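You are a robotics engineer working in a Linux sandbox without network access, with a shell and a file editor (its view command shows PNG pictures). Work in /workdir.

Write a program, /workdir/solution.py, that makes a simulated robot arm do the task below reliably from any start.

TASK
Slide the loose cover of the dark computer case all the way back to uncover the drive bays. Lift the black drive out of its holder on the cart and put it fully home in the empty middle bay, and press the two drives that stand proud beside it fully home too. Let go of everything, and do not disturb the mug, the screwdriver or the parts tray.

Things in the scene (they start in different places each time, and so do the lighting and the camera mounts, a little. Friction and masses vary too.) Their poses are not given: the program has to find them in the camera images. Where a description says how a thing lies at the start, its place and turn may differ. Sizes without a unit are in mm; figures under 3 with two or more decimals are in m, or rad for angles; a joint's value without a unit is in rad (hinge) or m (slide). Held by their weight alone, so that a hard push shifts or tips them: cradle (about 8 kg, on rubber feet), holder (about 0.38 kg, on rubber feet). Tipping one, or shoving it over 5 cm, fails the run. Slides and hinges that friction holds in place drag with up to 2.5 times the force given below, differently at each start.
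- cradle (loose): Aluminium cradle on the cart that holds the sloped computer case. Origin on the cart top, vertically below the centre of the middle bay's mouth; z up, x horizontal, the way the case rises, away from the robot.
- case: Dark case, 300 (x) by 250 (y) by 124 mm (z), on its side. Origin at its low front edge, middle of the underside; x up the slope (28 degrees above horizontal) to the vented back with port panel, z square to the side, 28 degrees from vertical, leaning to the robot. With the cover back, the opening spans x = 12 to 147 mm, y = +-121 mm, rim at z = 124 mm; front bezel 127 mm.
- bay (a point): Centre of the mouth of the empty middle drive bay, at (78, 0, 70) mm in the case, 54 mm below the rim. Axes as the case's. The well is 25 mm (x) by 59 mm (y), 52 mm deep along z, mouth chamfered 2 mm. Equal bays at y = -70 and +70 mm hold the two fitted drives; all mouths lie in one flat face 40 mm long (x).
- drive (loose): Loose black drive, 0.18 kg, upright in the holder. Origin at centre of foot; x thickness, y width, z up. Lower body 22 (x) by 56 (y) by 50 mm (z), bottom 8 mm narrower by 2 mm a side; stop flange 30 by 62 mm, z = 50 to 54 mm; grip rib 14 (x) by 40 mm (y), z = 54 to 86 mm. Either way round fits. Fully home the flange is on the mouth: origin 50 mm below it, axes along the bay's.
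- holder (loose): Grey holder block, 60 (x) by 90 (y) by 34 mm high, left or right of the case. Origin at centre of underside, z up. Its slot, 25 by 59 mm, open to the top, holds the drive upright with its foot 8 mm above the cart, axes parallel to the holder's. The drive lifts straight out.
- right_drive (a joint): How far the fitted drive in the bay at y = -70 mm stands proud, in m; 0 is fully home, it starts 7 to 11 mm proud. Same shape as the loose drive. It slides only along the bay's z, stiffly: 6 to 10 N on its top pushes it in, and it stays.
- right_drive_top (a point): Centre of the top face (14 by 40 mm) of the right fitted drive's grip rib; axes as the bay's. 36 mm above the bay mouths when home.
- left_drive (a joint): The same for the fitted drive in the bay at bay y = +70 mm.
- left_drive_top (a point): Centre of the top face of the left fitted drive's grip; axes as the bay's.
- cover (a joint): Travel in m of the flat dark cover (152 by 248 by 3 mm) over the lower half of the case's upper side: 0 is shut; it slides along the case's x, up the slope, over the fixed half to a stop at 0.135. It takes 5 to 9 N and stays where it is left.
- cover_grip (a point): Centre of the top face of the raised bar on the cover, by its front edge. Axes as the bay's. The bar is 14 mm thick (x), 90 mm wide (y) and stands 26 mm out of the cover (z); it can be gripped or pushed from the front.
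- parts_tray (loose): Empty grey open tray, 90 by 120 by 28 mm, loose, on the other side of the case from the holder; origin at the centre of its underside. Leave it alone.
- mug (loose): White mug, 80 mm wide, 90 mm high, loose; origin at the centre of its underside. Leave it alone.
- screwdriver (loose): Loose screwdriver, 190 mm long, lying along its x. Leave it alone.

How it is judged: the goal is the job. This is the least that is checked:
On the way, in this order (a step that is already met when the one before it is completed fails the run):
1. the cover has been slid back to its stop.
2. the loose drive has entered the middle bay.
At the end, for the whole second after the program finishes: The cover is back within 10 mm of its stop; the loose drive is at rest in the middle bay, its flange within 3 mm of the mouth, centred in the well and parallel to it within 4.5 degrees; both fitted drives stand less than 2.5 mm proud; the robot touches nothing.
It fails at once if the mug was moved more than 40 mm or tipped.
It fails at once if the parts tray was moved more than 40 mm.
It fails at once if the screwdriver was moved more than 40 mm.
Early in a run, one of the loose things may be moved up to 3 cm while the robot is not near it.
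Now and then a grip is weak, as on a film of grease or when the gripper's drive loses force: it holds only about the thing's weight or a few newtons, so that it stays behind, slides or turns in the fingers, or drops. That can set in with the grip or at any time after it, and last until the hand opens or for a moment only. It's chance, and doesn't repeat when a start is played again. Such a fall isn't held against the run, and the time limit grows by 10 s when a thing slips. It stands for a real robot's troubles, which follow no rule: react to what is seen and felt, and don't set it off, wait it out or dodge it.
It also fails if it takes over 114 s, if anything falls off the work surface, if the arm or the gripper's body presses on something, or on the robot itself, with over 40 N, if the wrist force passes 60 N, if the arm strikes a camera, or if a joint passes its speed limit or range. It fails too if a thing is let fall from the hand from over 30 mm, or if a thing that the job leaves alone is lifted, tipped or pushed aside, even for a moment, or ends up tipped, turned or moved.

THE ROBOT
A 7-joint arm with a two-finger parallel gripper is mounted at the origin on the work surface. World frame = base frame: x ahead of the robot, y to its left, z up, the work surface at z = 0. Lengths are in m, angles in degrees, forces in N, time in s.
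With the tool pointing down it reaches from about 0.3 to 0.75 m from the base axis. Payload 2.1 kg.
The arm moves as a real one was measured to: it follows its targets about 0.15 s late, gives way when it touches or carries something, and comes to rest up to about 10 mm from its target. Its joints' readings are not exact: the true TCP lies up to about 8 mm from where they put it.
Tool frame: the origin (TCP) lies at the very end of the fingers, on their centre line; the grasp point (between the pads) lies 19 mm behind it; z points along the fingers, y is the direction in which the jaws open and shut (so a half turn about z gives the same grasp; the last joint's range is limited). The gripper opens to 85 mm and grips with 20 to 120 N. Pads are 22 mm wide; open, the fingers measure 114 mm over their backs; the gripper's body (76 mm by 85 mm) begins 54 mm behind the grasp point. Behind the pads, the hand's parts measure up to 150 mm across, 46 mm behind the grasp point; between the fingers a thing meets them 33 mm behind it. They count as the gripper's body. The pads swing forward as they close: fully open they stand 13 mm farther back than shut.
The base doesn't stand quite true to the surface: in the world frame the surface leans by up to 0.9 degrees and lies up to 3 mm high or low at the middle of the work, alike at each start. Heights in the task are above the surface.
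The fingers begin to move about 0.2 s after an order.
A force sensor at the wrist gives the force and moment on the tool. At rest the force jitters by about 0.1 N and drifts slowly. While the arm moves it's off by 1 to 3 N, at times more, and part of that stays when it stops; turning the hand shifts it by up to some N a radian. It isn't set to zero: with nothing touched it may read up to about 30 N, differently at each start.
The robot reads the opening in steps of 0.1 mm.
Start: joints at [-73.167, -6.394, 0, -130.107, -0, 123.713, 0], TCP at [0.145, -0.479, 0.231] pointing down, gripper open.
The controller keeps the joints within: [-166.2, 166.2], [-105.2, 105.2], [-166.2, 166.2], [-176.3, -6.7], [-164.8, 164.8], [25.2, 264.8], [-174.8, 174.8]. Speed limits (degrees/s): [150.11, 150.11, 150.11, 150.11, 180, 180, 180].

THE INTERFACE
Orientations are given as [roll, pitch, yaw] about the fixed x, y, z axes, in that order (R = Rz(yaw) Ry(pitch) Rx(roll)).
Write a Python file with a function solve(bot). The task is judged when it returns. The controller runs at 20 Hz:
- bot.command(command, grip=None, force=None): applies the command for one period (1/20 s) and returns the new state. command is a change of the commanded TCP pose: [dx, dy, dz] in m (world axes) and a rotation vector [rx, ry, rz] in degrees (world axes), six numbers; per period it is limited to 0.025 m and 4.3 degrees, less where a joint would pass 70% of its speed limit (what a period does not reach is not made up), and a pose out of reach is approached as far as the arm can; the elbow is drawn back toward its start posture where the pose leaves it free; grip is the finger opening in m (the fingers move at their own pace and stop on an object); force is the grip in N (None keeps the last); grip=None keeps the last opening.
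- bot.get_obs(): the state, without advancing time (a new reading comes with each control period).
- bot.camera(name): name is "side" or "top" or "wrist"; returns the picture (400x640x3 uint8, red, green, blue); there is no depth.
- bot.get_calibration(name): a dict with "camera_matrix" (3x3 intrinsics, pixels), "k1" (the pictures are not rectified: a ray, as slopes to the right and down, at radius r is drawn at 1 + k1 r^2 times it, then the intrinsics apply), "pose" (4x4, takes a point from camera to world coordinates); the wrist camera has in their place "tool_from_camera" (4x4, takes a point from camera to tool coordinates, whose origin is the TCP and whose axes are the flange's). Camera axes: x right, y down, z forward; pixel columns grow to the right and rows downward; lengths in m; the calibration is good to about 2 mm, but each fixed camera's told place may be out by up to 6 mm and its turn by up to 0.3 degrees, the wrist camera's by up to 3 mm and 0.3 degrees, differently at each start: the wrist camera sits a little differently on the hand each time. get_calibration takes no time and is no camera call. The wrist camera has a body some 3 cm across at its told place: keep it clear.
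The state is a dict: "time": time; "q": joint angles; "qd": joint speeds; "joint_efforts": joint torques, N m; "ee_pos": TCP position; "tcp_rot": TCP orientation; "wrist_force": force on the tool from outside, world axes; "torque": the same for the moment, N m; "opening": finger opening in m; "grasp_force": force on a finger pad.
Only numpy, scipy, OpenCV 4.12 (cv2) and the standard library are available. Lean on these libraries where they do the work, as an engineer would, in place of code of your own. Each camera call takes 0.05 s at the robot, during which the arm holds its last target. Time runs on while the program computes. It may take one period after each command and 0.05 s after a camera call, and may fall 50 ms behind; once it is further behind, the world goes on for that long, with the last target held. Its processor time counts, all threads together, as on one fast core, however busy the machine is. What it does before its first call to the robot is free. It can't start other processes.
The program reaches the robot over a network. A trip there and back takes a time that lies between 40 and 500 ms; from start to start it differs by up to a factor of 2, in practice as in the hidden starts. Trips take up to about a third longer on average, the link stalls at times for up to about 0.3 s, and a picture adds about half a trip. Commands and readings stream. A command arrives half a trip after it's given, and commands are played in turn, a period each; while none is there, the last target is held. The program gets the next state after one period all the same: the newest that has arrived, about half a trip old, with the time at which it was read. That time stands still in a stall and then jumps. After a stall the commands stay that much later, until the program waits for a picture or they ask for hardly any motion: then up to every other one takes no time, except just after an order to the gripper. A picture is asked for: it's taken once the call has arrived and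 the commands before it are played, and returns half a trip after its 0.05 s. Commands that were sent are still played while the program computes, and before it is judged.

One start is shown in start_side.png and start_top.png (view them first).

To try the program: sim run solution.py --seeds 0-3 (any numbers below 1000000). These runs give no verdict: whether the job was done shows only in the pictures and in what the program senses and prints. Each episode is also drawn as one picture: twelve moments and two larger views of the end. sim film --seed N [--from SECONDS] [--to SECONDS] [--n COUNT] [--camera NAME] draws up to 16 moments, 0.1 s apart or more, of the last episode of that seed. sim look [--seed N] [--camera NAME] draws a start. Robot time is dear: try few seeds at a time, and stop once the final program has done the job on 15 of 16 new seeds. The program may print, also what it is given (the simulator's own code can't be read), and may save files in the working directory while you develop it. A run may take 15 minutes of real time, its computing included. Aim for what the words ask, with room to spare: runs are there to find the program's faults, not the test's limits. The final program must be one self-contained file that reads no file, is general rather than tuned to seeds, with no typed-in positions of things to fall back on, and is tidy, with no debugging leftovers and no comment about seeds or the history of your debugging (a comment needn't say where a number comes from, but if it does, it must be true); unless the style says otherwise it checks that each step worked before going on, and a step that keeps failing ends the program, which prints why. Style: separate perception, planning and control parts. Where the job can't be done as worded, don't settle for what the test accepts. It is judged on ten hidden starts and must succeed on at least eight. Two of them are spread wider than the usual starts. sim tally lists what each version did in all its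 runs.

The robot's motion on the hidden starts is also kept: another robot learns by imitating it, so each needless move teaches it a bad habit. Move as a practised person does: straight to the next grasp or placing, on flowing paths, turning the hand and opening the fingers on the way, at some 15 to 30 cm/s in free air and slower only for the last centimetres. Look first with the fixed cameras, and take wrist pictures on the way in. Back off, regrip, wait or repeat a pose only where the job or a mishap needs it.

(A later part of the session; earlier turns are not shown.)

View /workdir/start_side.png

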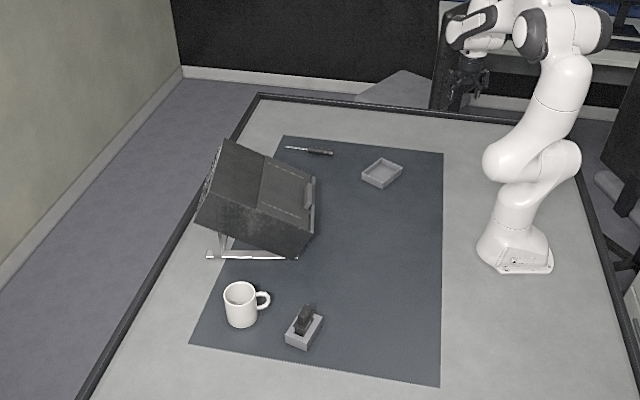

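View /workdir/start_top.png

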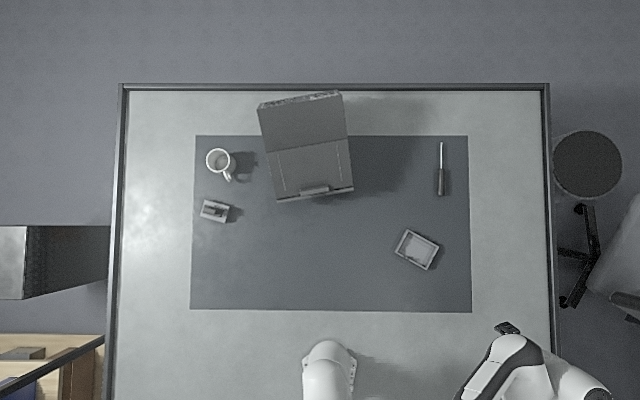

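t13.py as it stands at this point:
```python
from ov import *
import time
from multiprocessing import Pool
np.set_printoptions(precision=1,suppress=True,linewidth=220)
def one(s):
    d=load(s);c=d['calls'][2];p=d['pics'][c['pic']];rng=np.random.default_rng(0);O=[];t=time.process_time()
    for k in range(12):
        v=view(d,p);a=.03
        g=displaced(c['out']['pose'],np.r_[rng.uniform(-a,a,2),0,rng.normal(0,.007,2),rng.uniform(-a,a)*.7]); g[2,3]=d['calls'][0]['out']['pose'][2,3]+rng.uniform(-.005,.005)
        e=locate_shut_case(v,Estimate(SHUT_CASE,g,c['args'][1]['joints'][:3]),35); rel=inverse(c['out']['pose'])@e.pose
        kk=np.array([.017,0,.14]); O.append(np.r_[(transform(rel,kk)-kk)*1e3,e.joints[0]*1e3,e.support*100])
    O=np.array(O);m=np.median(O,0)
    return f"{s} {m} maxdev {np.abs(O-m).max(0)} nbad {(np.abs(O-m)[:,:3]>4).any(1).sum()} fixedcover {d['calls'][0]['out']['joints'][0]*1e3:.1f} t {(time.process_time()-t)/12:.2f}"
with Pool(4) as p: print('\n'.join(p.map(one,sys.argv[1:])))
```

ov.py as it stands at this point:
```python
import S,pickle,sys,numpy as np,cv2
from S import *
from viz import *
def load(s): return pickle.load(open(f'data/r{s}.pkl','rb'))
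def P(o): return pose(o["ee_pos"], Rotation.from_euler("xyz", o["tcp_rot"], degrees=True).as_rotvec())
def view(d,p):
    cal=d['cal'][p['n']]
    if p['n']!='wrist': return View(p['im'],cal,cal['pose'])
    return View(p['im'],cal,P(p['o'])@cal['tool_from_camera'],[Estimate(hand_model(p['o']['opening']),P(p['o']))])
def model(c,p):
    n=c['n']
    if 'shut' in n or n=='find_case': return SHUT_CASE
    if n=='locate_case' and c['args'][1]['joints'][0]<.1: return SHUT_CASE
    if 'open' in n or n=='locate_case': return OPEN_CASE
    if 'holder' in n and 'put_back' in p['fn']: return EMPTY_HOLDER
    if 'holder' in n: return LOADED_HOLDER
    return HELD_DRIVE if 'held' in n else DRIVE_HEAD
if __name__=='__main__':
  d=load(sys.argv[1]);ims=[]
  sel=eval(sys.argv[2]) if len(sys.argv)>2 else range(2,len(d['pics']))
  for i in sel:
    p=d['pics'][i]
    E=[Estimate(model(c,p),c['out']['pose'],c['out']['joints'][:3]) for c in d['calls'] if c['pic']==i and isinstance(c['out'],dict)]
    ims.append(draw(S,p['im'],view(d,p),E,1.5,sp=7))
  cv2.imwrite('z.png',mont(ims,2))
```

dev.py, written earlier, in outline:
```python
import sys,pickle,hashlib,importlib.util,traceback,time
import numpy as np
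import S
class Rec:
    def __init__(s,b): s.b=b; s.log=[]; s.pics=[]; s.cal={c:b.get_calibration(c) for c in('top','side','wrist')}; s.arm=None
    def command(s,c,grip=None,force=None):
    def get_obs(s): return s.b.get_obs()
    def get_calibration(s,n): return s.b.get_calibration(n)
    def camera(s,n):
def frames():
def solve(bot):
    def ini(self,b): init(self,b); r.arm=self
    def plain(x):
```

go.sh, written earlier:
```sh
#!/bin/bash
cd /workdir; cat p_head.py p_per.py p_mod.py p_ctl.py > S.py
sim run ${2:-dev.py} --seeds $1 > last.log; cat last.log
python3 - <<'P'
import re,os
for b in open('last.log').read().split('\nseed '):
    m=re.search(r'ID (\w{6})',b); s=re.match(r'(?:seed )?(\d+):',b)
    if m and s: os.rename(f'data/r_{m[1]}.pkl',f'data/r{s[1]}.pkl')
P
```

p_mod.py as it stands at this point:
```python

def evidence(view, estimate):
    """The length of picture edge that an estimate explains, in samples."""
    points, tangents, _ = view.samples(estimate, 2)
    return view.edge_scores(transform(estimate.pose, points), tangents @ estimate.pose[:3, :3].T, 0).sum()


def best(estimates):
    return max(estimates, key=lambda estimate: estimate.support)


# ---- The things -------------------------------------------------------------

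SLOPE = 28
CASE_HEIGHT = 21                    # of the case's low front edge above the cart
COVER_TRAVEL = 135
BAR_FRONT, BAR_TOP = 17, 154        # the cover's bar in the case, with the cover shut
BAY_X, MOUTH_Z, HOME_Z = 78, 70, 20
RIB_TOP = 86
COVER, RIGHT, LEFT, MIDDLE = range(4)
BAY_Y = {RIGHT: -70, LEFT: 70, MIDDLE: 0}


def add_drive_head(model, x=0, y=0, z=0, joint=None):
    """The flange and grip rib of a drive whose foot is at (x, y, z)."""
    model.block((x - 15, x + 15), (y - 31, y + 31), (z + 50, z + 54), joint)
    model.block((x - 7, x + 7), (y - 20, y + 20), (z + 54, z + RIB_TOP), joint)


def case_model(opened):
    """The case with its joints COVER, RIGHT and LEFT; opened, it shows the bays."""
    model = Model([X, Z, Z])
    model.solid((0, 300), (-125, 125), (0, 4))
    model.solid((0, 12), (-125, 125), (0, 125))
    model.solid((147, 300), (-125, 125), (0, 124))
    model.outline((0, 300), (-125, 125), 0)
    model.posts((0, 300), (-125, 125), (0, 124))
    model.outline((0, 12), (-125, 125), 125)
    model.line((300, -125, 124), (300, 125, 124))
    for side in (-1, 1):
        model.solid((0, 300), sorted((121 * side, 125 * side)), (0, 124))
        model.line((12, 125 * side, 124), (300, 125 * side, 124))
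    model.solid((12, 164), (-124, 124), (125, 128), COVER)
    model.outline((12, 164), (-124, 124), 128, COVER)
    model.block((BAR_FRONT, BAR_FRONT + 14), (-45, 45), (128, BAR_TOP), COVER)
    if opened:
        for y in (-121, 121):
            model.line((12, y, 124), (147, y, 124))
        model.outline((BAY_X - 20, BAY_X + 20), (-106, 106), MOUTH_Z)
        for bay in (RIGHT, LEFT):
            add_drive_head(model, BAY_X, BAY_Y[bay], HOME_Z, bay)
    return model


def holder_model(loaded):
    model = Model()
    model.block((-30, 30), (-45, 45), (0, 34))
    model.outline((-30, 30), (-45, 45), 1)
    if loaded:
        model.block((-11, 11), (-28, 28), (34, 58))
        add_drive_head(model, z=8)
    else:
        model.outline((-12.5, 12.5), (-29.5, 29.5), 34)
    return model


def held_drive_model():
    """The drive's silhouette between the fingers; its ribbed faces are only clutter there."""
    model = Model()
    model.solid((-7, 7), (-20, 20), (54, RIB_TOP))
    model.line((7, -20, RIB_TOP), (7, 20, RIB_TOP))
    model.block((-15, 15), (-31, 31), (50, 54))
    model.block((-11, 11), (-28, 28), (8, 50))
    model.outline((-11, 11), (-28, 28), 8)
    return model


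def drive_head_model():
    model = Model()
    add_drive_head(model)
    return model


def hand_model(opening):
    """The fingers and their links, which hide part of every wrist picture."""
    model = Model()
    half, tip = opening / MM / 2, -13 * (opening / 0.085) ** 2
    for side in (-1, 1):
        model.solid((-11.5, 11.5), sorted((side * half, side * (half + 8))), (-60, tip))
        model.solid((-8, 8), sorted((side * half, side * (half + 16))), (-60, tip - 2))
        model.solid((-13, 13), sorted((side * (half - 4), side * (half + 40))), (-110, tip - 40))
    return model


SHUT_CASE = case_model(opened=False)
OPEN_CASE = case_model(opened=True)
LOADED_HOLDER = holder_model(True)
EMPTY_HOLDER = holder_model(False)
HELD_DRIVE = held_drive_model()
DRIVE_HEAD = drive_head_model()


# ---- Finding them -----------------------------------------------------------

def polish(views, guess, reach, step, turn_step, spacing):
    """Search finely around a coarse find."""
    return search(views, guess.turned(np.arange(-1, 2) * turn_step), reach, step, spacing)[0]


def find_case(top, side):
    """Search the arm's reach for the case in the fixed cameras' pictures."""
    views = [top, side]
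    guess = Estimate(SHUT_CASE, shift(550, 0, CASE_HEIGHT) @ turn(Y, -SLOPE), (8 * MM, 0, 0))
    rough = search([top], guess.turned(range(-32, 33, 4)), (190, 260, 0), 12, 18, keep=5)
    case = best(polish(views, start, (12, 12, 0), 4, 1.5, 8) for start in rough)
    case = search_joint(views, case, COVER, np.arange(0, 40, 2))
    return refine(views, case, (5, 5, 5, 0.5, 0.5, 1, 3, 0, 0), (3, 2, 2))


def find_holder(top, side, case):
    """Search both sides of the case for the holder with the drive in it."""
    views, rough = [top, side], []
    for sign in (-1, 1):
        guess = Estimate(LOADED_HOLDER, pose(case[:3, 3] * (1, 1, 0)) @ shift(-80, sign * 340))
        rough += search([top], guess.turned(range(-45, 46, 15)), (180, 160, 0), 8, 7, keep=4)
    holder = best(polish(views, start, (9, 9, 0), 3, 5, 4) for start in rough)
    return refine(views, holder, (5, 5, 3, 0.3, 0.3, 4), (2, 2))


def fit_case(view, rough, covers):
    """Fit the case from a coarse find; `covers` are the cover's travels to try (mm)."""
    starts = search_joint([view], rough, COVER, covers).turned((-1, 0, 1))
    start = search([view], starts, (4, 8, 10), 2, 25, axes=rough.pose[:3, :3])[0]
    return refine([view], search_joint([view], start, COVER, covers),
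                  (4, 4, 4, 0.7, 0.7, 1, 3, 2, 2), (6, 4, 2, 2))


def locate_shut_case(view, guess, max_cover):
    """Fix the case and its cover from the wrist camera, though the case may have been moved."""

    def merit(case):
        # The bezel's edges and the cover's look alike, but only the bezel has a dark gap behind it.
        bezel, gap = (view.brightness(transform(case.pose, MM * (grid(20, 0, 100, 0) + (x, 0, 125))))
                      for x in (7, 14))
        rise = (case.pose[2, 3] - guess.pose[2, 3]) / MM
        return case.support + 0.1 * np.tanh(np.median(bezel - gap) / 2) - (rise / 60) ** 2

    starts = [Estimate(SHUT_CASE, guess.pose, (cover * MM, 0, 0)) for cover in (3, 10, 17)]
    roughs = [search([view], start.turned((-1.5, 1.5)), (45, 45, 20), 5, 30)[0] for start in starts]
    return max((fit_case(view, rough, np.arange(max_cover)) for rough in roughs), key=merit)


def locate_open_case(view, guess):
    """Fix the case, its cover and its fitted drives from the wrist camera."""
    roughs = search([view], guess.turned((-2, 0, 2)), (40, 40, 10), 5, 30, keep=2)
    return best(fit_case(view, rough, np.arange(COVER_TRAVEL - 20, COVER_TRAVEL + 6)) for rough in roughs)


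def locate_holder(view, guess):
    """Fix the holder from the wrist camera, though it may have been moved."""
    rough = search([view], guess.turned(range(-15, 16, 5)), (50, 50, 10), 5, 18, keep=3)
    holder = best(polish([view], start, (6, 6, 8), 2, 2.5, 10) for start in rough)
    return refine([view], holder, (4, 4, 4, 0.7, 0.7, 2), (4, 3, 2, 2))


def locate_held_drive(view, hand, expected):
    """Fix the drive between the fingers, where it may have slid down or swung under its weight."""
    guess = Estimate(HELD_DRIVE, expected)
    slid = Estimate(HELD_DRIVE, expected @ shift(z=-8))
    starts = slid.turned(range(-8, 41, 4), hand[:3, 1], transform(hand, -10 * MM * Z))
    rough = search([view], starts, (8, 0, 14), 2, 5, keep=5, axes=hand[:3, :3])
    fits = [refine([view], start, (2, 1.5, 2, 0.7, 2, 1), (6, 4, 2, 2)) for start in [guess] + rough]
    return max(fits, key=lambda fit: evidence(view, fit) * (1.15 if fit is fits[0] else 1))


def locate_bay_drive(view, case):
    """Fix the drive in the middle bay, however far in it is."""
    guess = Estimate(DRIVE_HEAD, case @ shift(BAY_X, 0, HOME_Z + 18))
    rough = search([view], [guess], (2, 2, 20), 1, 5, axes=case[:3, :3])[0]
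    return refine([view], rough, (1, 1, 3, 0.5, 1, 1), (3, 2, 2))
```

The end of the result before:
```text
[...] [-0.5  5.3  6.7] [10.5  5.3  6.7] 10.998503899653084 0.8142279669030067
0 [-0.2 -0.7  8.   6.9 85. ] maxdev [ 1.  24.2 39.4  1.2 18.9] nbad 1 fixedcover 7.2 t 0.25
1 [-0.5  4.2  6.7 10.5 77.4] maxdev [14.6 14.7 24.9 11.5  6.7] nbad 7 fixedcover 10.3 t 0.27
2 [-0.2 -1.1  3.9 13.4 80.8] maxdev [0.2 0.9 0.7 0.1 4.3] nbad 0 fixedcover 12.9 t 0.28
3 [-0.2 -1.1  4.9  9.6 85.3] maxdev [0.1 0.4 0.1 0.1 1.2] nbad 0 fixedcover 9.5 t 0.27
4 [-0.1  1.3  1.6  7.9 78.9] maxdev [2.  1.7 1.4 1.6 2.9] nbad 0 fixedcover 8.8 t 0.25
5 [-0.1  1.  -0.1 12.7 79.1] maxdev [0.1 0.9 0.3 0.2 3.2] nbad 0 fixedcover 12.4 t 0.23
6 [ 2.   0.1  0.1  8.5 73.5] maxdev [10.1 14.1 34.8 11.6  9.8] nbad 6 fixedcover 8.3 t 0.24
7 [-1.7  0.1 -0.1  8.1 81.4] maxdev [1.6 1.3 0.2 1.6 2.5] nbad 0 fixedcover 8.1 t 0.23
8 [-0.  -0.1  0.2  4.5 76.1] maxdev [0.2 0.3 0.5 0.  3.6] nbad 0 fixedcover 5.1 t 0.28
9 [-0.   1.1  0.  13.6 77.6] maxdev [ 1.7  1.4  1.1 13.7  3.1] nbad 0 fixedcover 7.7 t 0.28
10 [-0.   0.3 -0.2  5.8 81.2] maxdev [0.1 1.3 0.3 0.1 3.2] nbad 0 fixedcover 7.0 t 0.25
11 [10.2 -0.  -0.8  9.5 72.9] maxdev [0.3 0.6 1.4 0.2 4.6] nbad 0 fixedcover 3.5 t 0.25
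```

```bash
cd /workdir && python3 - <<'E'
s=open('p_mod.py').read()
a="    model.block((BAR_FRONT, BAR_FRONT + 14)"
s=s.replace(a,"""    for y in (-91.5, -88.5, 88.5, 91.5):
        model.line((40, y, 128.5), (140, y, 128.5), COVER)      # the cover's two ribs
"""+a)
open('p_mod.py','w').write(s)
E
cat p_head.py p_per.py p_mod.py p_plan.py p_ctl.py p_task.py > S.py; python3 t13.py $(seq 0 11); python3 - <<'E'
import sys; sys.path.insert(0,'/workdir')
from ov import *
ims=[]
for s in (1,3,6,0):
    d=load(s);c=d['calls'][2];p=d['pics'][c['pic']];v=view(d,p)
    e=locate_shut_case(v,Estimate(SHUT_CASE,c['args'][1]['pose'],c['args'][1]['joints'][:3]),35); ims.append(draw(S,p['im'],v,[e],1.5,sp=9))
cv2.imwrite('z.png',mont(ims,2))
E
```

View /workdir/z.png

```text
0 [-0.2 -0.4  8.   6.9 83.3] maxdev [0.1 0.3 0.2 0.  0.7] nbad 0 fixedcover 7.2 t 0.29
1 [-0.5  4.5  6.8 11.  79.3] maxdev [0.  0.6 0.1 0.  1.6] nbad 0 fixedcover 10.3 t 0.29
2 [-0.2 -1.1  3.9 13.4 82.5] maxdev [11.5  0.9  0.8 11.8  2.9] nbad 1 fixedcover 12.9 t 0.30
3 [-0.2 -0.7  4.9  9.6 84.3] maxdev [0.1 0.3 0.1 0.1 0.6] nbad 0 fixedcover 9.5 t 0.29
4 [-0.1  1.6  1.6  7.9 77.9] maxdev [0.1 0.4 0.1 0.1 2.4] nbad 0 fixedcover 8.8 t 0.28
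5 [-0.1  1.2 -0.1 12.7 77.9] maxdev [0.1 0.9 0.4 0.2 3.4] nbad 0 fixedcover 12.4 t 0.25
6 [ 0.  -0.  -0.2  8.5 71.9] maxdev [12.3  0.5  2.9 11.6  7.2] nbad 5 fixedcover 8.3 t 0.25
7 [-1.7  0.8 -0.   8.1 81.3] maxdev [1.7 0.3 0.1 1.7 2. ] nbad 0 fixedcover 8.1 t 0.27
8 [-0.  -0.1  0.3  4.5 75.3] maxdev [1.9 0.6 1.  1.8 2.3] nbad 0 fixedcover 5.1 t 0.30
9 [ 0.   1.2 -0.2 13.7 76.9] maxdev [0.3 0.2 0.6 0.1 2.8] nbad 0 fixedcover 7.7 t 0.29
10 [-0.   0.4 -0.1  5.8 79.7] maxdev [0.1 0.3 0.4 5.9 2.4] nbad 0 fixedcover 7.0 t 0.27
11 [10.2 -0.  -0.6  9.4 73.3] maxdev [11.8  0.4  1.  11.9 12.6] nbad 1 fixedcover 3.5 t 0.27
```

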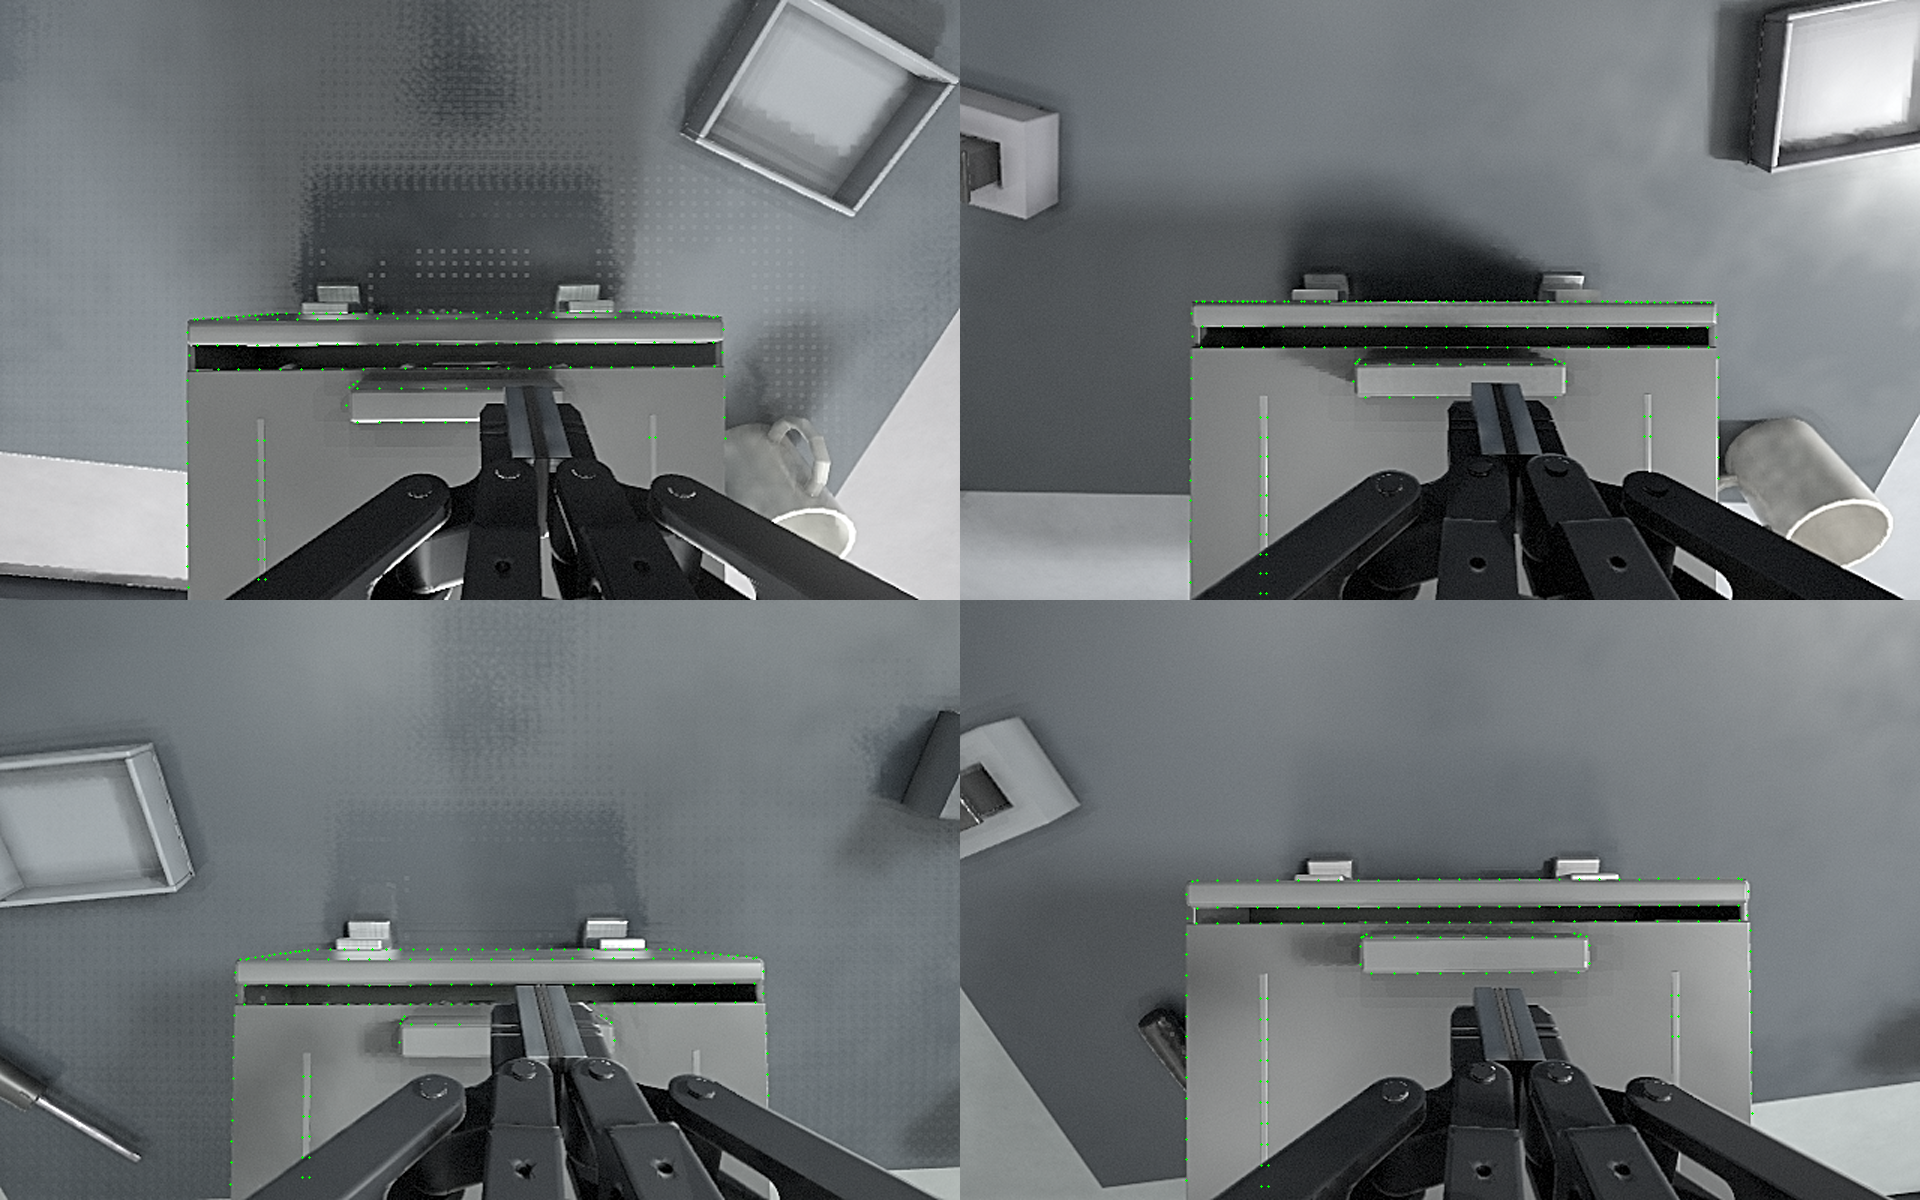

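```bash
cd /workdir && cp p_mod.py p_mod.bak && python3 - <<'E'
s=open('p_mod.py').read()
a=s.index("def locate_shut_case"); b=s.index("def locate_open_case")
s=s[:a]+'''def locate_shut_case(view, guess, max_cover):
    """Fix the case and its cover from the wrist camera, though the case may have been moved."""

    def merit(case):
        bezel, gap = (view.brightness(transform(case.pose, MM * (grid(20, 0, 100, 0) + (x, 0, 125))))
                      for x in (7, 14))
        return case.support + 0.1 * np.tanh(np.median(bezel - gap) / 2)

    covers = np.arange(max_cover)
    starts = [turned for cover in (3, 10, 17)
              for turned in Estimate(SHUT_CASE, guess.pose, (cover * MM, 0, 0)).turned((-1.5, 1.5))]
    case = fit_case(view, search([view], starts, (45, 45, 20), 5, 30)[0], covers)
    # The bezel's two edges are easily taken for each other, but only one has a dark gap behind it.
    rivals = [fit_cover(view, Estimate(SHUT_CASE, case.pose @ shift(x), case.joints), covers)
              for x in (-12, 12)]
    return max([case] + rivals, key=merit)


'''+s[b:]
a=s.index("def fit_case"); b=s.index("def locate_shut_case")
s=s[:a]+'''def fit_cover(view, case, covers):
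    """Find the cover among the travels `covers` (mm) on a nearly known case, and refine both."""
    return refine([view], search_joint([view], case, COVER, covers),
                  (4, 4, 4, 0.7, 0.7, 1, 3, 2, 2), (6, 4, 2, 2))


def fit_case(view, rough, covers):
    """Fit the case and its cover from a coarse find."""
    starts = search_joint([view], rough, COVER, covers).turned((-1, 0, 1))
    return fit_cover(view, search([view], starts, (4, 8, 10), 2, 25, axes=rough.pose[:3, :3])[0], covers)


'''+s[b:]
open('p_mod.py','w').write(s)
E
cat p_head.py p_per.py p_mod.py p_plan.py p_ctl.py p_task.py > S.py; python3 t13.py $(seq 0 11)
```

```text
0 [-0.2 -0.3  8.   6.9 83.2] maxdev [0.1 0.3 0.2 0.  0.6] nbad 0 fixedcover 7.2 t 0.26
1 [-0.5  4.5  6.8 11.  79.3] maxdev [ 0.4  4.7 16.6 11.2 16.2] nbad 1 fixedcover 10.3 t 0.25
2 [-0.2 -1.1  3.9 13.4 82.7] maxdev [0.3 0.7 0.6 0.2 2.8] nbad 0 fixedcover 12.9 t 0.26
3 [-0.2 -0.7  4.9  9.6 84. ] maxdev [1.7 0.1 0.4 1.8 2.6] nbad 0 fixedcover 9.5 t 0.26
4 [-0.1  1.5  1.6  7.9 77.6] maxdev [ 0.4  4.9  8.9  0.4 14.8] nbad 4 fixedcover 8.8 t 0.25
5 [-0.1  1.2  0.1 12.6 76.5] maxdev [ 0.2  0.7  0.6 12.4  6.2] nbad 0 fixedcover 12.4 t 0.22
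6 [-0.   0.2 -0.   8.6 68.8] maxdev [ 0.7  0.6  2.8  0.3 10. ] nbad 0 fixedcover 8.3 t 0.23
7 [-1.7  0.7 -0.   8.2 80.8] maxdev [0.3 0.3 0.2 0.3 1.2] nbad 0 fixedcover 8.1 t 0.23
8 [-0.  -0.   0.3  4.5 74.9] maxdev [1.9 0.6 1.  1.8 1.9] nbad 0 fixedcover 5.1 t 0.26
9 [-0.   1.2 -0.4 13.7 75.6] maxdev [ 0.5  0.4  1.5 13.8  2.8] nbad 0 fixedcover 7.7 t 0.25
10 [ 0.   0.4 -0.   5.8 79.6] maxdev [0.2 0.3 0.4 5.9 2.5] nbad 0 fixedcover 7.0 t 0.23
11 [10.2 -0.  -0.6  9.4 73.3] maxdev [0.3 0.7 1.  0.2 2.1] nbad 0 fixedcover 3.5 t 0.24
```

```bash
cd /workdir && python3 - <<'E'
s=open('p_mod.py').read()
s=s.replace("""    case = fit_case(view, search([view], starts, (45, 45, 20), 5, 30)[0], covers)
""","""    case = best(fit_case(view, rough, covers) for rough in search([view], starts, (45, 45, 20), 5, 30, keep=3))
""")
open('p_mod.py','w').write(s)
E
cat p_head.py p_per.py p_mod.py p_plan.py p_ctl.py p_task.py > S.py; python3 t13.py $(seq 0 11); python3 t9.py $(seq 0 11)
```

```text
0 [-0.2 -0.3  8.   6.9 83.2] maxdev [0.1 0.3 0.2 0.  0.6] nbad 0 fixedcover 7.2 t 0.36
1 [-0.5  4.5  6.8 11.  79.5] maxdev [0.  0.7 0.1 0.  1.8] nbad 0 fixedcover 10.3 t 0.36
2 [-0.2 -1.1  3.8 13.4 82.7] maxdev [0.3 0.7 0.7 0.2 2.8] nbad 0 fixedcover 12.9 t 0.38
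3 [-0.2 -0.8  4.9  9.6 84.1] maxdev [0.1 0.2 1.4 0.1 0.7] nbad 0 fixedcover 9.5 t 0.37
4 [-0.1  1.6  1.6  7.9 78. ] maxdev [0.1 0.4 0.1 0.1 2.4] nbad 0 fixedcover 8.8 t 0.31
5 [-0.1  1.2  0.1 12.6 76.5] maxdev [ 0.2  0.7  0.6 12.4  6.2] nbad 0 fixedcover 12.4 t 0.29
6 [-0.   0.2  0.   8.6 68.8] maxdev [0.5 0.5 2.9 0.3 6.2] nbad 0 fixedcover 8.3 t 0.28
7 [-1.7  0.7 -0.   8.2 80.8] maxdev [0.3 0.3 0.2 0.3 1.2] nbad 0 fixedcover 8.1 t 0.33
8 [-0.  -0.   0.3  4.5 74.9] maxdev [1.9 0.6 1.  1.8 1.9] nbad 0 fixedcover 5.1 t 0.39
9 [-0.1  1.3 -0.4 13.7 75.5] maxdev [0.4 0.4 1.5 0.2 1.8] nbad 0 fixedcover 7.7 t 0.36
10 [ 0.   0.4 -0.   5.8 79.6] maxdev [0.2 0.3 0.4 5.9 2.5] nbad 0 fixedcover 7.0 t 0.35
11 [10.3 -0.1 -0.7  9.4 73.3] maxdev [ 1.1  5.2 15.9  0.2 11.2] nbad 1 fixedcover 3.5 t 0.34
0 2 shut [ -0.2  -0.5   7.9  83.7] maxerr [  0.1   0.6   0.3] nbad 0 minsup 83.0
0 3 open [ -0.8 -13.3   3.9  75.5] maxerr [  0.5   0.7   3.3] nbad 0 minsup 69.0
1 2 shut [ -0.4   4.8   6.8  80.5] maxerr [  0.0   0.6   0.1] nbad 0 minsup 75.0
4 4 holder [ -0.4   0.9   0.6  73.2] maxerr [  1.7   1.0   6.2] nbad 1 minsup 67.0
11 2 shut [ 10.3  -0.1  -0.6  75.4] maxerr [  0.2   0.8   0.9] nbad 0 minsup 71.0
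shut 104 t 0.34 rms [  0.5   0.4   0.9] bad 0.0 min sup 55.0
open 304 t 0.17 rms [  0.2   0.3   0.9] bad 0.0 min sup 69.0
holder 104 t 0.19 rms [  0.3   0.3   0.8] bad 0.01 min sup 68.0
```

```bash
cd /workdir && cat > t14.py <<'E'
from ov import *
for s in sys.argv[1:]:
    d=load(s); L=d['log']
    i0=[i for i,l in enumerate(L) if 'take_from_holder' in l['fn'] and l['grip']==0][0]
    t0=L[i0]['o']['time']; C=[c for c in d['calls'] if 'case' in c['n']][-1]['out']['pose']
    print('seed',s)
    for l in L[i0:i0+230:4]:
        o=l['o']; print(f"{o['time']-t0:.2f} op {o['opening']*1e3:.1f} gf {o['grasp_force']:.0f}",(transform(inverse(C),(P(o)@inverse(GRASP))[:3,3])*1e3).round(),l['fn'][1:3])
E
python3 t14.py 5 7 | head -130
```

```text
seed 5
0.00 op 66.0 gf 0 [-120.  256.   83.] ['hold', 'take_from_holder']
0.18 op 66.0 gf 0 [-126.  256.   72.] ['hold', 'take_from_holder']
0.39 op 66.0 gf 0 [-133.  255.   60.] ['hold', 'take_from_holder']
0.55 op 52.9 gf 0 [-135.  255.   57.] ['hold', 'take_from_holder']
0.80 op 38.8 gf 70 [-133.  257.   57.] ['follow', 'take_from_holder']
1.00 op 38.8 gf 70 [-133.  257.   57.] ['follow', 'take_from_holder']
1.20 op 38.8 gf 70 [-133.  257.   57.] ['follow', 'take_from_holder']
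1.33 op 38.8 gf 70 [-133.  257.   57.] ['follow', 'take_from_holder']
1.59 op 38.8 gf 70 [-131.  257.   62.] ['follow', 'take_from_holder']
1.77 op 38.8 gf 70 [-120.  258.   81.] ['follow', 'take_from_holder']
1.99 op 38.8 gf 71 [-94. 254. 115.] ['follow', 'take_from_holder']
2.19 op 38.8 gf 71 [-59. 244. 133.] ['follow', 'take_from_holder']
2.35 op 38.8 gf 71 [-43. 231. 136.] ['follow', 'take_from_holder']
2.58 op 38.8 gf 71 [ 21. 205. 146.] ['follow', 'take_from_holder']
2.78 op 38.8 gf 71 [ 57. 174. 157.] ['follow', 'take_from_holder']
3.00 op 38.8 gf 71 [ 67. 116. 160.] ['settle', 'wrist_view']
3.19 op 38.6 gf 75 [ 71.  64. 159.] ['settle', 'wrist_view']
3.39 op 38.6 gf 75 [ 74.  25. 150.] ['settle', 'wrist_view']
3.58 op 38.6 gf 75 [ 73.   9. 131.] ['settle', 'wrist_view']
3.80 op 38.6 gf 75 [ 70.   0. 113.] ['settle', 'wrist_view']
4.93 op 38.6 gf 75 [ 73.  -1. 114.] ['follow', 'insert']
5.13 op 38.6 gf 75 [ 73.  -1. 114.] ['follow', 'insert']
5.30 op 38.6 gf 75 [ 73.  -1. 114.] ['follow', 'insert']
5.49 op 38.6 gf 75 [ 77.  -2. 115.] ['hold', 'line_up']
5.72 op 38.6 gf 75 [ 81.  -2. 107.] ['push', 'insert']
5.91 op 38.6 gf 75 [84. -2. 94.] ['push', 'insert']
6.13 op 38.6 gf 75 [85. -0. 82.] ['push', 'insert']
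6.30 op 38.6 gf 75 [86.  1. 79.] ['push', 'insert']
6.52 op 38.6 gf 75 [86.  0. 71.] ['push', 'insert']
6.73 op 38.6 gf 75 [89. -1. 59.] ['push', 'insert']
6.93 op 38.6 gf 75 [87. -1. 47.] ['push', 'insert']
7.13 op 38.6 gf 75 [87. -0. 36.] ['push', 'insert']
7.31 op 38.6 gf 75 [87. -0. 29.] ['push', 'insert']
7.52 op 38.6 gf 75 [87.  0. 23.] ['push', 'insert']
7.73 op 38.6 gf 76 [89.  0. 22.] ['push', 'insert']
7.91 op 38.6 gf 77 [90. -0. 22.] ['push', 'insert']
8.13 op 38.6 gf 78 [90. -0. 22.] ['unload', 'release']
8.29 op 38.6 gf 79 [90. -0. 22.] ['hold', 'release']
8.53 op 40.0 gf 7 [90. -1. 22.] ['hold', 'release']
8.73 op 56.0 gf 1 [83. -4. 14.] ['follow', 'release']
8.93 op 56.0 gf 0 [87. -3. 16.] ['follow', 'release']
9.10 op 56.0 gf 0 [92. -2. 19.] ['follow', 'finish']
9.27 op 56.0 gf 0 [93. -2. 20.] ['settle', 'wrist_view']
9.51 op 56.0 gf 0 [93. -2. 29.] ['settle', 'wrist_view']
9.73 op 56.0 gf 0 [93. -4. 56.] ['settle', 'wrist_view']
9.92 op 56.0 gf 0 [91. -4. 87.] ['settle', 'wrist_view']
10.13 op 56.0 gf 0 [ 95.  -3. 112.] ['settle', 'wrist_view']
seed 7
0.00 op 66.0 gf 0 [ -57. -344.   50.] ['hold', 'take_from_holder']
0.23 op 66.0 gf 0 [ -63. -345.   38.] ['hold', 'take_from_holder']
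0.32 op 66.0 gf 0 [ -67. -344.   32.] ['hold', 'take_from_holder']
0.62 op 51.6 gf 0 [ -73. -344.   21.] ['hold', 'take_from_holder']
0.82 op 38.8 gf 71 [ -72. -345.   21.] ['follow', 'fit_drive']
1.03 op 39.9 gf 7 [ -72. -346.   21.] ['follow', 'fit_drive']
1.23 op 39.9 gf 5 [ -72. -346.   21.] ['follow', 'fit_drive']
1.40 op 39.9 gf 5 [ -72. -346.   21.] ['follow', 'fit_drive']
1.62 op 39.9 gf 3 [ -69. -346.   24.] ['follow', 'fit_drive']
1.81 op 39.8 gf 5 [ -60. -346.   37.] ['follow', 'fit_drive']
2.03 op 16.1 gf 0 [ -42. -345.   67.] ['follow', 'fit_drive']
2.22 op 0.0 gf 0 [ -16. -326.   95.] ['follow', 'fit_drive']
2.41 op 0.0 gf 0 [  11. -280.  118.] ['follow', 'fit_drive']
2.61 op 12.1 gf 0 [  22. -257.  136.] ['settle', 'wrist_view']
2.82 op 44.4 gf 0 [  13. -272.  128.] ['settle', 'wrist_view']
3.02 op 66.0 gf 0 [  -1. -300.  117.] ['settle', 'wrist_view']
3.22 op 66.0 gf 0 [ -16. -330.  106.] ['settle', 'wrist_view']
3.43 op 66.0 gf 0 [ -24. -345.  101.] ['settle', 'wrist_view']
4.34 op 66.0 gf 0 [ -23. -346.  103.] ['follow', 'take_from_holder']
4.57 op 66.0 gf 0 [ -23. -346.  103.] ['follow', 'take_from_holder']
4.72 op 66.0 gf 0 [ -23. -346.  103.] ['follow', 'take_from_holder']
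4.95 op 66.0 gf 0 [ -26. -346.  101.] ['follow', 'take_from_holder']
5.15 op 66.0 gf 0 [ -40. -344.   80.] ['hold', 'take_from_holder']
5.27 op 66.0 gf 0 [ -50. -344.   64.] ['hold', 'take_from_holder']
5.56 op 66.0 gf 0 [ -58. -345.   48.] ['hold', 'take_from_holder']
5.76 op 66.0 gf 0 [ -66. -344.   34.] ['hold', 'take_from_holder']
5.91 op 66.0 gf 0 [ -72. -344.   24.] ['hold', 'take_from_holder']
6.15 op 45.4 gf 0 [ -73. -344.   20.] ['hold', 'take_from_holder']
6.35 op 38.8 gf 71 [ -72. -345.   20.] ['follow', 'fit_drive']
6.53 op 38.8 gf 71 [ -72. -345.   20.] ['follow', 'fit_drive']
6.75 op 38.8 gf 71 [ -72. -345.   20.] ['follow', 'fit_drive']
6.88 op 38.8 gf 71 [ -72. -345.   20.] ['follow', 'fit_drive']
7.12 op 38.8 gf 70 [ -71. -346.   22.] ['follow', 'fit_drive']
7.36 op 38.8 gf 71 [ -60. -348.   43.] ['follow', 'fit_drive']
7.54 op 38.8 gf 71 [ -40. -348.   71.] ['follow', 'fit_drive']
7.74 op 38.8 gf 70 [ -19. -325.   95.] ['follow', 'fit_drive']
7.95 op 38.8 gf 70 [  11. -275.  118.] ['follow', 'fit_drive']
8.15 op 38.8 gf 70 [  39. -226.  141.] ['follow', 'fit_drive']
8.32 op 38.8 gf 70 [  55. -184.  158.] ['follow', 'fit_drive']
8.55 op 38.8 gf 70 [  61. -127.  163.] ['settle', 'wrist_view']
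8.74 op 38.8 gf 70 [ 66. -74. 161.] ['settle', 'wrist_view']
8.93 op 38.8 gf 70 [ 71. -33. 155.] ['settle', 'wrist_view']
9.13 op 38.8 gf 70 [ 71. -11. 134.] ['settle', 'wrist_view']
9.35 op 38.8 gf 70 [ 68.  -2. 115.] ['settle', 'wrist_view']
10.30 op 38.8 gf 70 [ 72.  -2. 116.] ['follow', 'insert']
10.51 op 38.8 gf 70 [ 72.  -2. 116.] ['follow', 'insert']
10.68 op 38.8 gf 70 [ 72.  -2. 116.] ['follow', 'insert']
10.89 op 38.8 gf 70 [ 73.  -2. 117.] ['hold', 'line_up']
11.11 op 38.8 gf 70 [ 74.  -2. 112.] ['hold', 'line_up']
11.23 op 38.8 gf 70 [ 75.  -2. 104.] ['hold', 'line_up']
11.43 op 38.8 gf 70 [74.  0. 89.] ['hold', 'line_up']
11.68 op 38.8 gf 70 [75.  1. 78.] ['push', 'insert']
11.87 op 38.8 gf 70 [76.  1. 78.] ['push', 'insert']
12.08 op 38.8 gf 70 [76.  2. 78.] ['push', 'insert']
12.31 op 38.8 gf 70 [77.  1. 77.] ['push', 'insert']
12.50 op 38.8 gf 70 [76.  1. 72.] ['push', 'insert']
12.68 op 38.8 gf 70 [76.  1. 63.] ['push', 'insert']
12.91 op 38.8 gf 70 [76.  1. 52.] ['push', 'insert']
```

```bash
cd /workdir && cat > fault.py <<'E'
import sys; sys.path.insert(0,'/workdir')
import dev,S,json
cfg=json.load(open('/workdir/fault.json'))
class Loose:
    """Emulates a weak grip once: eases the fingers some periods after the drive is gripped."""
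    def __init__(s,b): s.b=b; s.n=None; s.done=False
    def __getattr__(s,k): return getattr(s.b,k)
    def command(s,c,grip=None,force=None):
        if not s.done and s.n is not None:
            s.n+=1
            if grip is not None and grip>0.045: s.done=True
            elif s.n==cfg['after']: grip=cfg['grip']; print('FAULT at',s.b.get_obs()['time'])
            elif s.n==cfg['after']+cfg['dur']: grip=0; s.done=True
        o=s.b.command(c,grip,force)
        if s.n is None and 0.037<o['opening']<0.041 and o['grasp_force']>50: s.n=0
        return o
def solve(bot): dev.solve(Loose(bot))
E
echo '{"after":40,"grip":0.0398,"dur":1000}' > fault.json; cp data/r2.pkl data/keep_r2.pkl; ./go.sh 2 fault.py; python3 t14.py 2 | head -50
```

```text
seed 2: ran (32.37 s, 0.92 s of it while the program computed)
  peaks (forces smoothed over 0.04 s; joint_speed as a share of its limit): {'wrist_N': 28.26, 'joint_speed': 0.3}
  printed:
    cover: stopped 0.3 mm short, seen at 135.1 mm
    drive at y = 70: pressed to -0.1 mm above home
    drive at y = -70: pressed to -0.2 mm above home
    FAULT at 22.5583
    held [ 0.6  1.  -0.5] 0.5520449649839012 0.6622751858570656
    loose drive: stopped -3.8 mm above home [135.4  -1.3  -2.6]
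    end [135.6  -1.3  -0.9  -0.4] 0.7767397063265674 0.6614566896248859
    Done: the cover is back and all three drives are home.
    sup case:0.78/0.34 holder:0.55/0.22 shut_case:0.80/0.31 open_case:0.71/0.38 holder:0.71/0.38 held_drive:0.66/0.08 open_case:0.76/0.18 open_case:0.78/0.21 bay_drive:0.66/0.02
    moved [array([17.4,  9.4,  7. ]), array([-1.1,  2.6,  2.5]), array([ 1.2, -2.8, 10.5]), array([-0.7, -0.9,  0.6]), array([ 0.9,  0.2, -0.2])]
    ID 0a7a9c
seed 2 drawn, picture: /workdir/pics/film_35_2.png
1 run
seed 2
0.00 op 66.0 gf 0 [ -59. -327.   48.] ['hold', 'take_from_holder']
0.21 op 66.0 gf 0 [ -66. -328.   35.] ['hold', 'take_from_holder']
0.39 op 66.0 gf 0 [ -72. -328.   25.] ['hold', 'take_from_holder']
0.60 op 49.2 gf 0 [ -74. -328.   20.] ['hold', 'take_from_holder']
0.80 op 38.8 gf 70 [ -74. -328.   20.] ['follow', 'take_from_holder']
0.98 op 38.8 gf 70 [ -74. -328.   20.] ['follow', 'take_from_holder']
1.18 op 38.8 gf 70 [ -74. -328.   20.] ['follow', 'take_from_holder']
1.40 op 38.8 gf 70 [ -73. -328.   20.] ['follow', 'take_from_holder']
1.59 op 38.8 gf 70 [ -70. -327.   24.] ['follow', 'take_from_holder']
1.78 op 38.8 gf 70 [ -59. -327.   43.] ['follow', 'take_from_holder']
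2.00 op 38.8 gf 70 [ -33. -324.   76.] ['follow', 'take_from_holder']
2.19 op 38.8 gf 70 [  -8. -298.  104.] ['follow', 'take_from_holder']
2.40 op 38.8 gf 70 [  23. -248.  128.] ['follow', 'take_from_holder']
2.59 op 38.8 gf 70 [  48. -204.  149.] ['follow', 'take_from_holder']
2.78 op 38.8 gf 70 [  60. -157.  161.] ['follow', 'take_from_holder']
3.01 op 38.8 gf 70 [ 63. -95. 165.] ['settle', 'wrist_view']
3.19 op 38.8 gf 70 [ 72. -50. 162.] ['settle', 'wrist_view']
3.40 op 39.9 gf 11 [ 74. -17. 140.] ['settle', 'wrist_view']
3.61 op 39.9 gf 11 [ 72.  -3. 117.] ['settle', 'wrist_view']
4.38 op 39.9 gf 11 [ 76.   0. 114.] ['follow', 'insert']
4.59 op 39.9 gf 11 [ 76.  -0. 114.] ['follow', 'insert']
4.79 op 39.9 gf 11 [ 76.  -0. 114.] ['follow', 'insert']
4.99 op 39.9 gf 11 [ 76.  -2. 113.] ['push', 'insert']
5.19 op 39.9 gf 11 [ 75.  -3. 104.] ['push', 'insert']
5.38 op 39.9 gf 11 [75. -3. 91.] ['push', 'insert']
5.58 op 39.9 gf 11 [76. -3. 78.] ['push', 'insert']
5.80 op 39.9 gf 11 [76. -3. 69.] ['push', 'insert']
6.00 op 39.9 gf 11 [76. -3. 59.] ['push', 'insert']
6.19 op 39.9 gf 11 [81. -3. 57.] ['push', 'insert']
6.38 op 39.9 gf 10 [87. -3. 52.] ['push', 'insert']
6.51 op 39.9 gf 10 [82. -2. 38.] ['push', 'insert']
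6.80 op 39.9 gf 12 [79. -2. 19.] ['push', 'insert']
7.00 op 39.9 gf 12 [79. -2. 19.] ['push', 'insert']
7.18 op 39.9 gf 12 [79. -2. 17.] ['push', 'insert']
7.37 op 39.9 gf 14 [79. -2. 16.] ['push', 'insert']
7.58 op 39.9 gf 14 [79. -2. 16.] ['unload', 'release']
7.79 op 39.9 gf 16 [79. -2. 16.] ['hold', 'release']
7.99 op 39.9 gf 18 [79. -2. 16.] ['hold', 'release']
8.18 op 56.0 gf 6 [77. -8. 13.] ['follow', 'release']
8.39 op 56.0 gf 2 [77. -7. 14.] ['follow', 'release']
8.58 op 56.0 gf 1 [77. -7. 14.] ['follow', 'finish']
8.77 op 56.0 gf 0 [77. -4. 15.] ['settle', 'wrist_view']
8.98 op 56.0 gf 0 [78.  1. 26.] ['settle', 'wrist_view']
9.18 op 56.0 gf 0 [82.  1. 53.] ['settle', 'wrist_view']
9.38 op 56.0 gf 0 [89.  1. 87.] ['settle', 'wrist_view']
9.58 op 56.0 gf 0 [ 94.  -0. 108.] ['settle', 'wrist_view']
```

```bash
cd /workdir && echo '{"after":36,"grip":0.03997,"dur":1000}' > fault.json; ./go.sh 2 fault.py; python3 t14.py 2 | head -40
```

```text
seed 2: ran (47.82 s, 0.94 s of it while the program computed)
  peaks (forces smoothed over 0.04 s; joint_speed as a share of its limit): {'wrist_N': 29.27, 'joint_speed': 0.43}
  printed:
    cover: stopped 0.2 mm short, seen at 136.4 mm
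    drive at y = 70: pressed to 0.9 mm above home
    drive at y = -70: pressed to -0.5 mm above home
    FAULT at 22.35
    held [0.1 1.  1.7] 0.718618032844995 0.69901610752504
    loose drive: stopped 42.2 mm above home [137.1  -1.4  -0.4]
    held [23.3  0.7  1.2] 19.010633873839243 0.5806065769256392
    held [40.2  0.5 -7.8] 32.03914499173179 0.703371051043623
    the grip is weak; gripping again
    the grip is weak; gripping again
    the grip is weak; gripping again
    Stopped: the fingers do not get a grip on the drive.
    sup case:0.78/0.37 holder:0.55/0.26 shut_case:0.81/0.56 open_case:0.68/0.22 holder:0.74/0.27 held_drive:0.70/0.16 open_case:0.70/0.30 held_drive:0.58/0.13 held_drive:0.70/0.13 holder:0.87/0.12 holder:0.51/0.26
    moved [array([17.2,  8.2,  7.7]), array([-0.7,  3.3,  1.4]), array([ 1.4, -2.8, 10.2]), array([ 0.6, -2.4, -1.3]), array([-1.3, -1.1, -0. ]), array([ 0.6, -0.4, -0.2])]
    ID 0a7a9c
seed 2 drawn, picture: /workdir/pics/film_36_2.png
1 run
seed 2
0.00 op 66.0 gf 0 [ -60. -325.   49.] ['hold', 'take_from_holder']
0.21 op 66.0 gf 0 [ -67. -326.   36.] ['hold', 'take_from_holder']
0.39 op 66.0 gf 0 [ -73. -326.   26.] ['hold', 'take_from_holder']
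0.60 op 49.2 gf 0 [ -75. -326.   22.] ['hold', 'take_from_holder']
0.80 op 38.8 gf 70 [ -74. -326.   22.] ['follow', 'take_from_holder']
0.98 op 38.8 gf 70 [ -74. -326.   21.] ['follow', 'take_from_holder']
1.18 op 38.8 gf 70 [ -74. -326.   21.] ['follow', 'take_from_holder']
1.40 op 38.8 gf 70 [ -74. -326.   22.] ['follow', 'take_from_holder']
1.59 op 38.8 gf 70 [ -71. -325.   25.] ['follow', 'take_from_holder']
1.78 op 38.8 gf 70 [ -60. -324.   44.] ['follow', 'take_from_holder']
2.00 op 38.8 gf 70 [ -35. -322.   77.] ['follow', 'take_from_holder']
2.19 op 38.8 gf 70 [ -10. -296.  107.] ['follow', 'take_from_holder']
2.40 op 38.8 gf 70 [  21. -246.  132.] ['follow', 'take_from_holder']
2.59 op 38.8 gf 70 [  46. -202.  154.] ['follow', 'take_from_holder']
2.78 op 38.8 gf 70 [  58. -153.  165.] ['follow', 'take_from_holder']
3.01 op 38.8 gf 70 [ 61. -93. 169.] ['settle', 'wrist_view']
3.19 op 40.0 gf 5 [ 71. -47. 165.] ['settle', 'wrist_view']
3.40 op 40.0 gf 5 [ 72. -14. 143.] ['settle', 'wrist_view']
3.61 op 40.0 gf 5 [ 71.  -1. 120.] ['settle', 'wrist_view']
4.49 op 40.0 gf 5 [ 74.   3. 117.] ['follow', 'insert']
4.69 op 40.0 gf 5 [ 74.   3. 117.] ['follow', 'insert']
4.89 op 40.0 gf 5 [ 74.   2. 117.] ['follow', 'insert']
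5.07 op 40.0 gf 5 [ 75.   1. 116.] ['push', 'insert']
5.20 op 40.0 gf 5 [ 75.  -0. 113.] ['push', 'insert']
5.48 op 40.0 gf 5 [75. -1. 93.] ['push', 'insert']
5.65 op 40.0 gf 5 [76. -2. 83.] ['push', 'insert']
5.89 op 40.0 gf 5 [76. -3. 70.] ['push', 'insert']
6.10 op 40.0 gf 11 [77. -1. 61.] ['push', 'insert']
6.29 op 40.0 gf 14 [78. -1. 61.] ['push', 'insert']
6.49 op 40.0 gf 23 [79. -0. 59.] ['unload', 'insert']
6.66 op 40.0 gf 6 [77. -1. 48.] ['unload', 'insert']
6.87 op 40.0 gf 5 [74.  0. 22.] ['follow', 'insert']
7.06 op 40.0 gf 5 [77.  0. 26.] ['follow', 'insert']
7.27 op 40.0 gf 1 [79. -0. 46.] ['settle', 'wrist_view']
7.48 op 40.0 gf 1 [80. -1. 73.] ['settle', 'wrist_view']
7.70 op 40.0 gf 0 [79. -2. 92.] ['settle', 'wrist_view']
7.90 op 40.0 gf 0 [ 81.  -2. 108.] ['settle', 'wrist_view']
8.10 op 40.0 gf 0 [ 81.  -2. 116.] ['settle', 'wrist_view']
8.87 op 40.0 gf 0 [ 79.  -3. 116.] ['follow', 'put_back']
```

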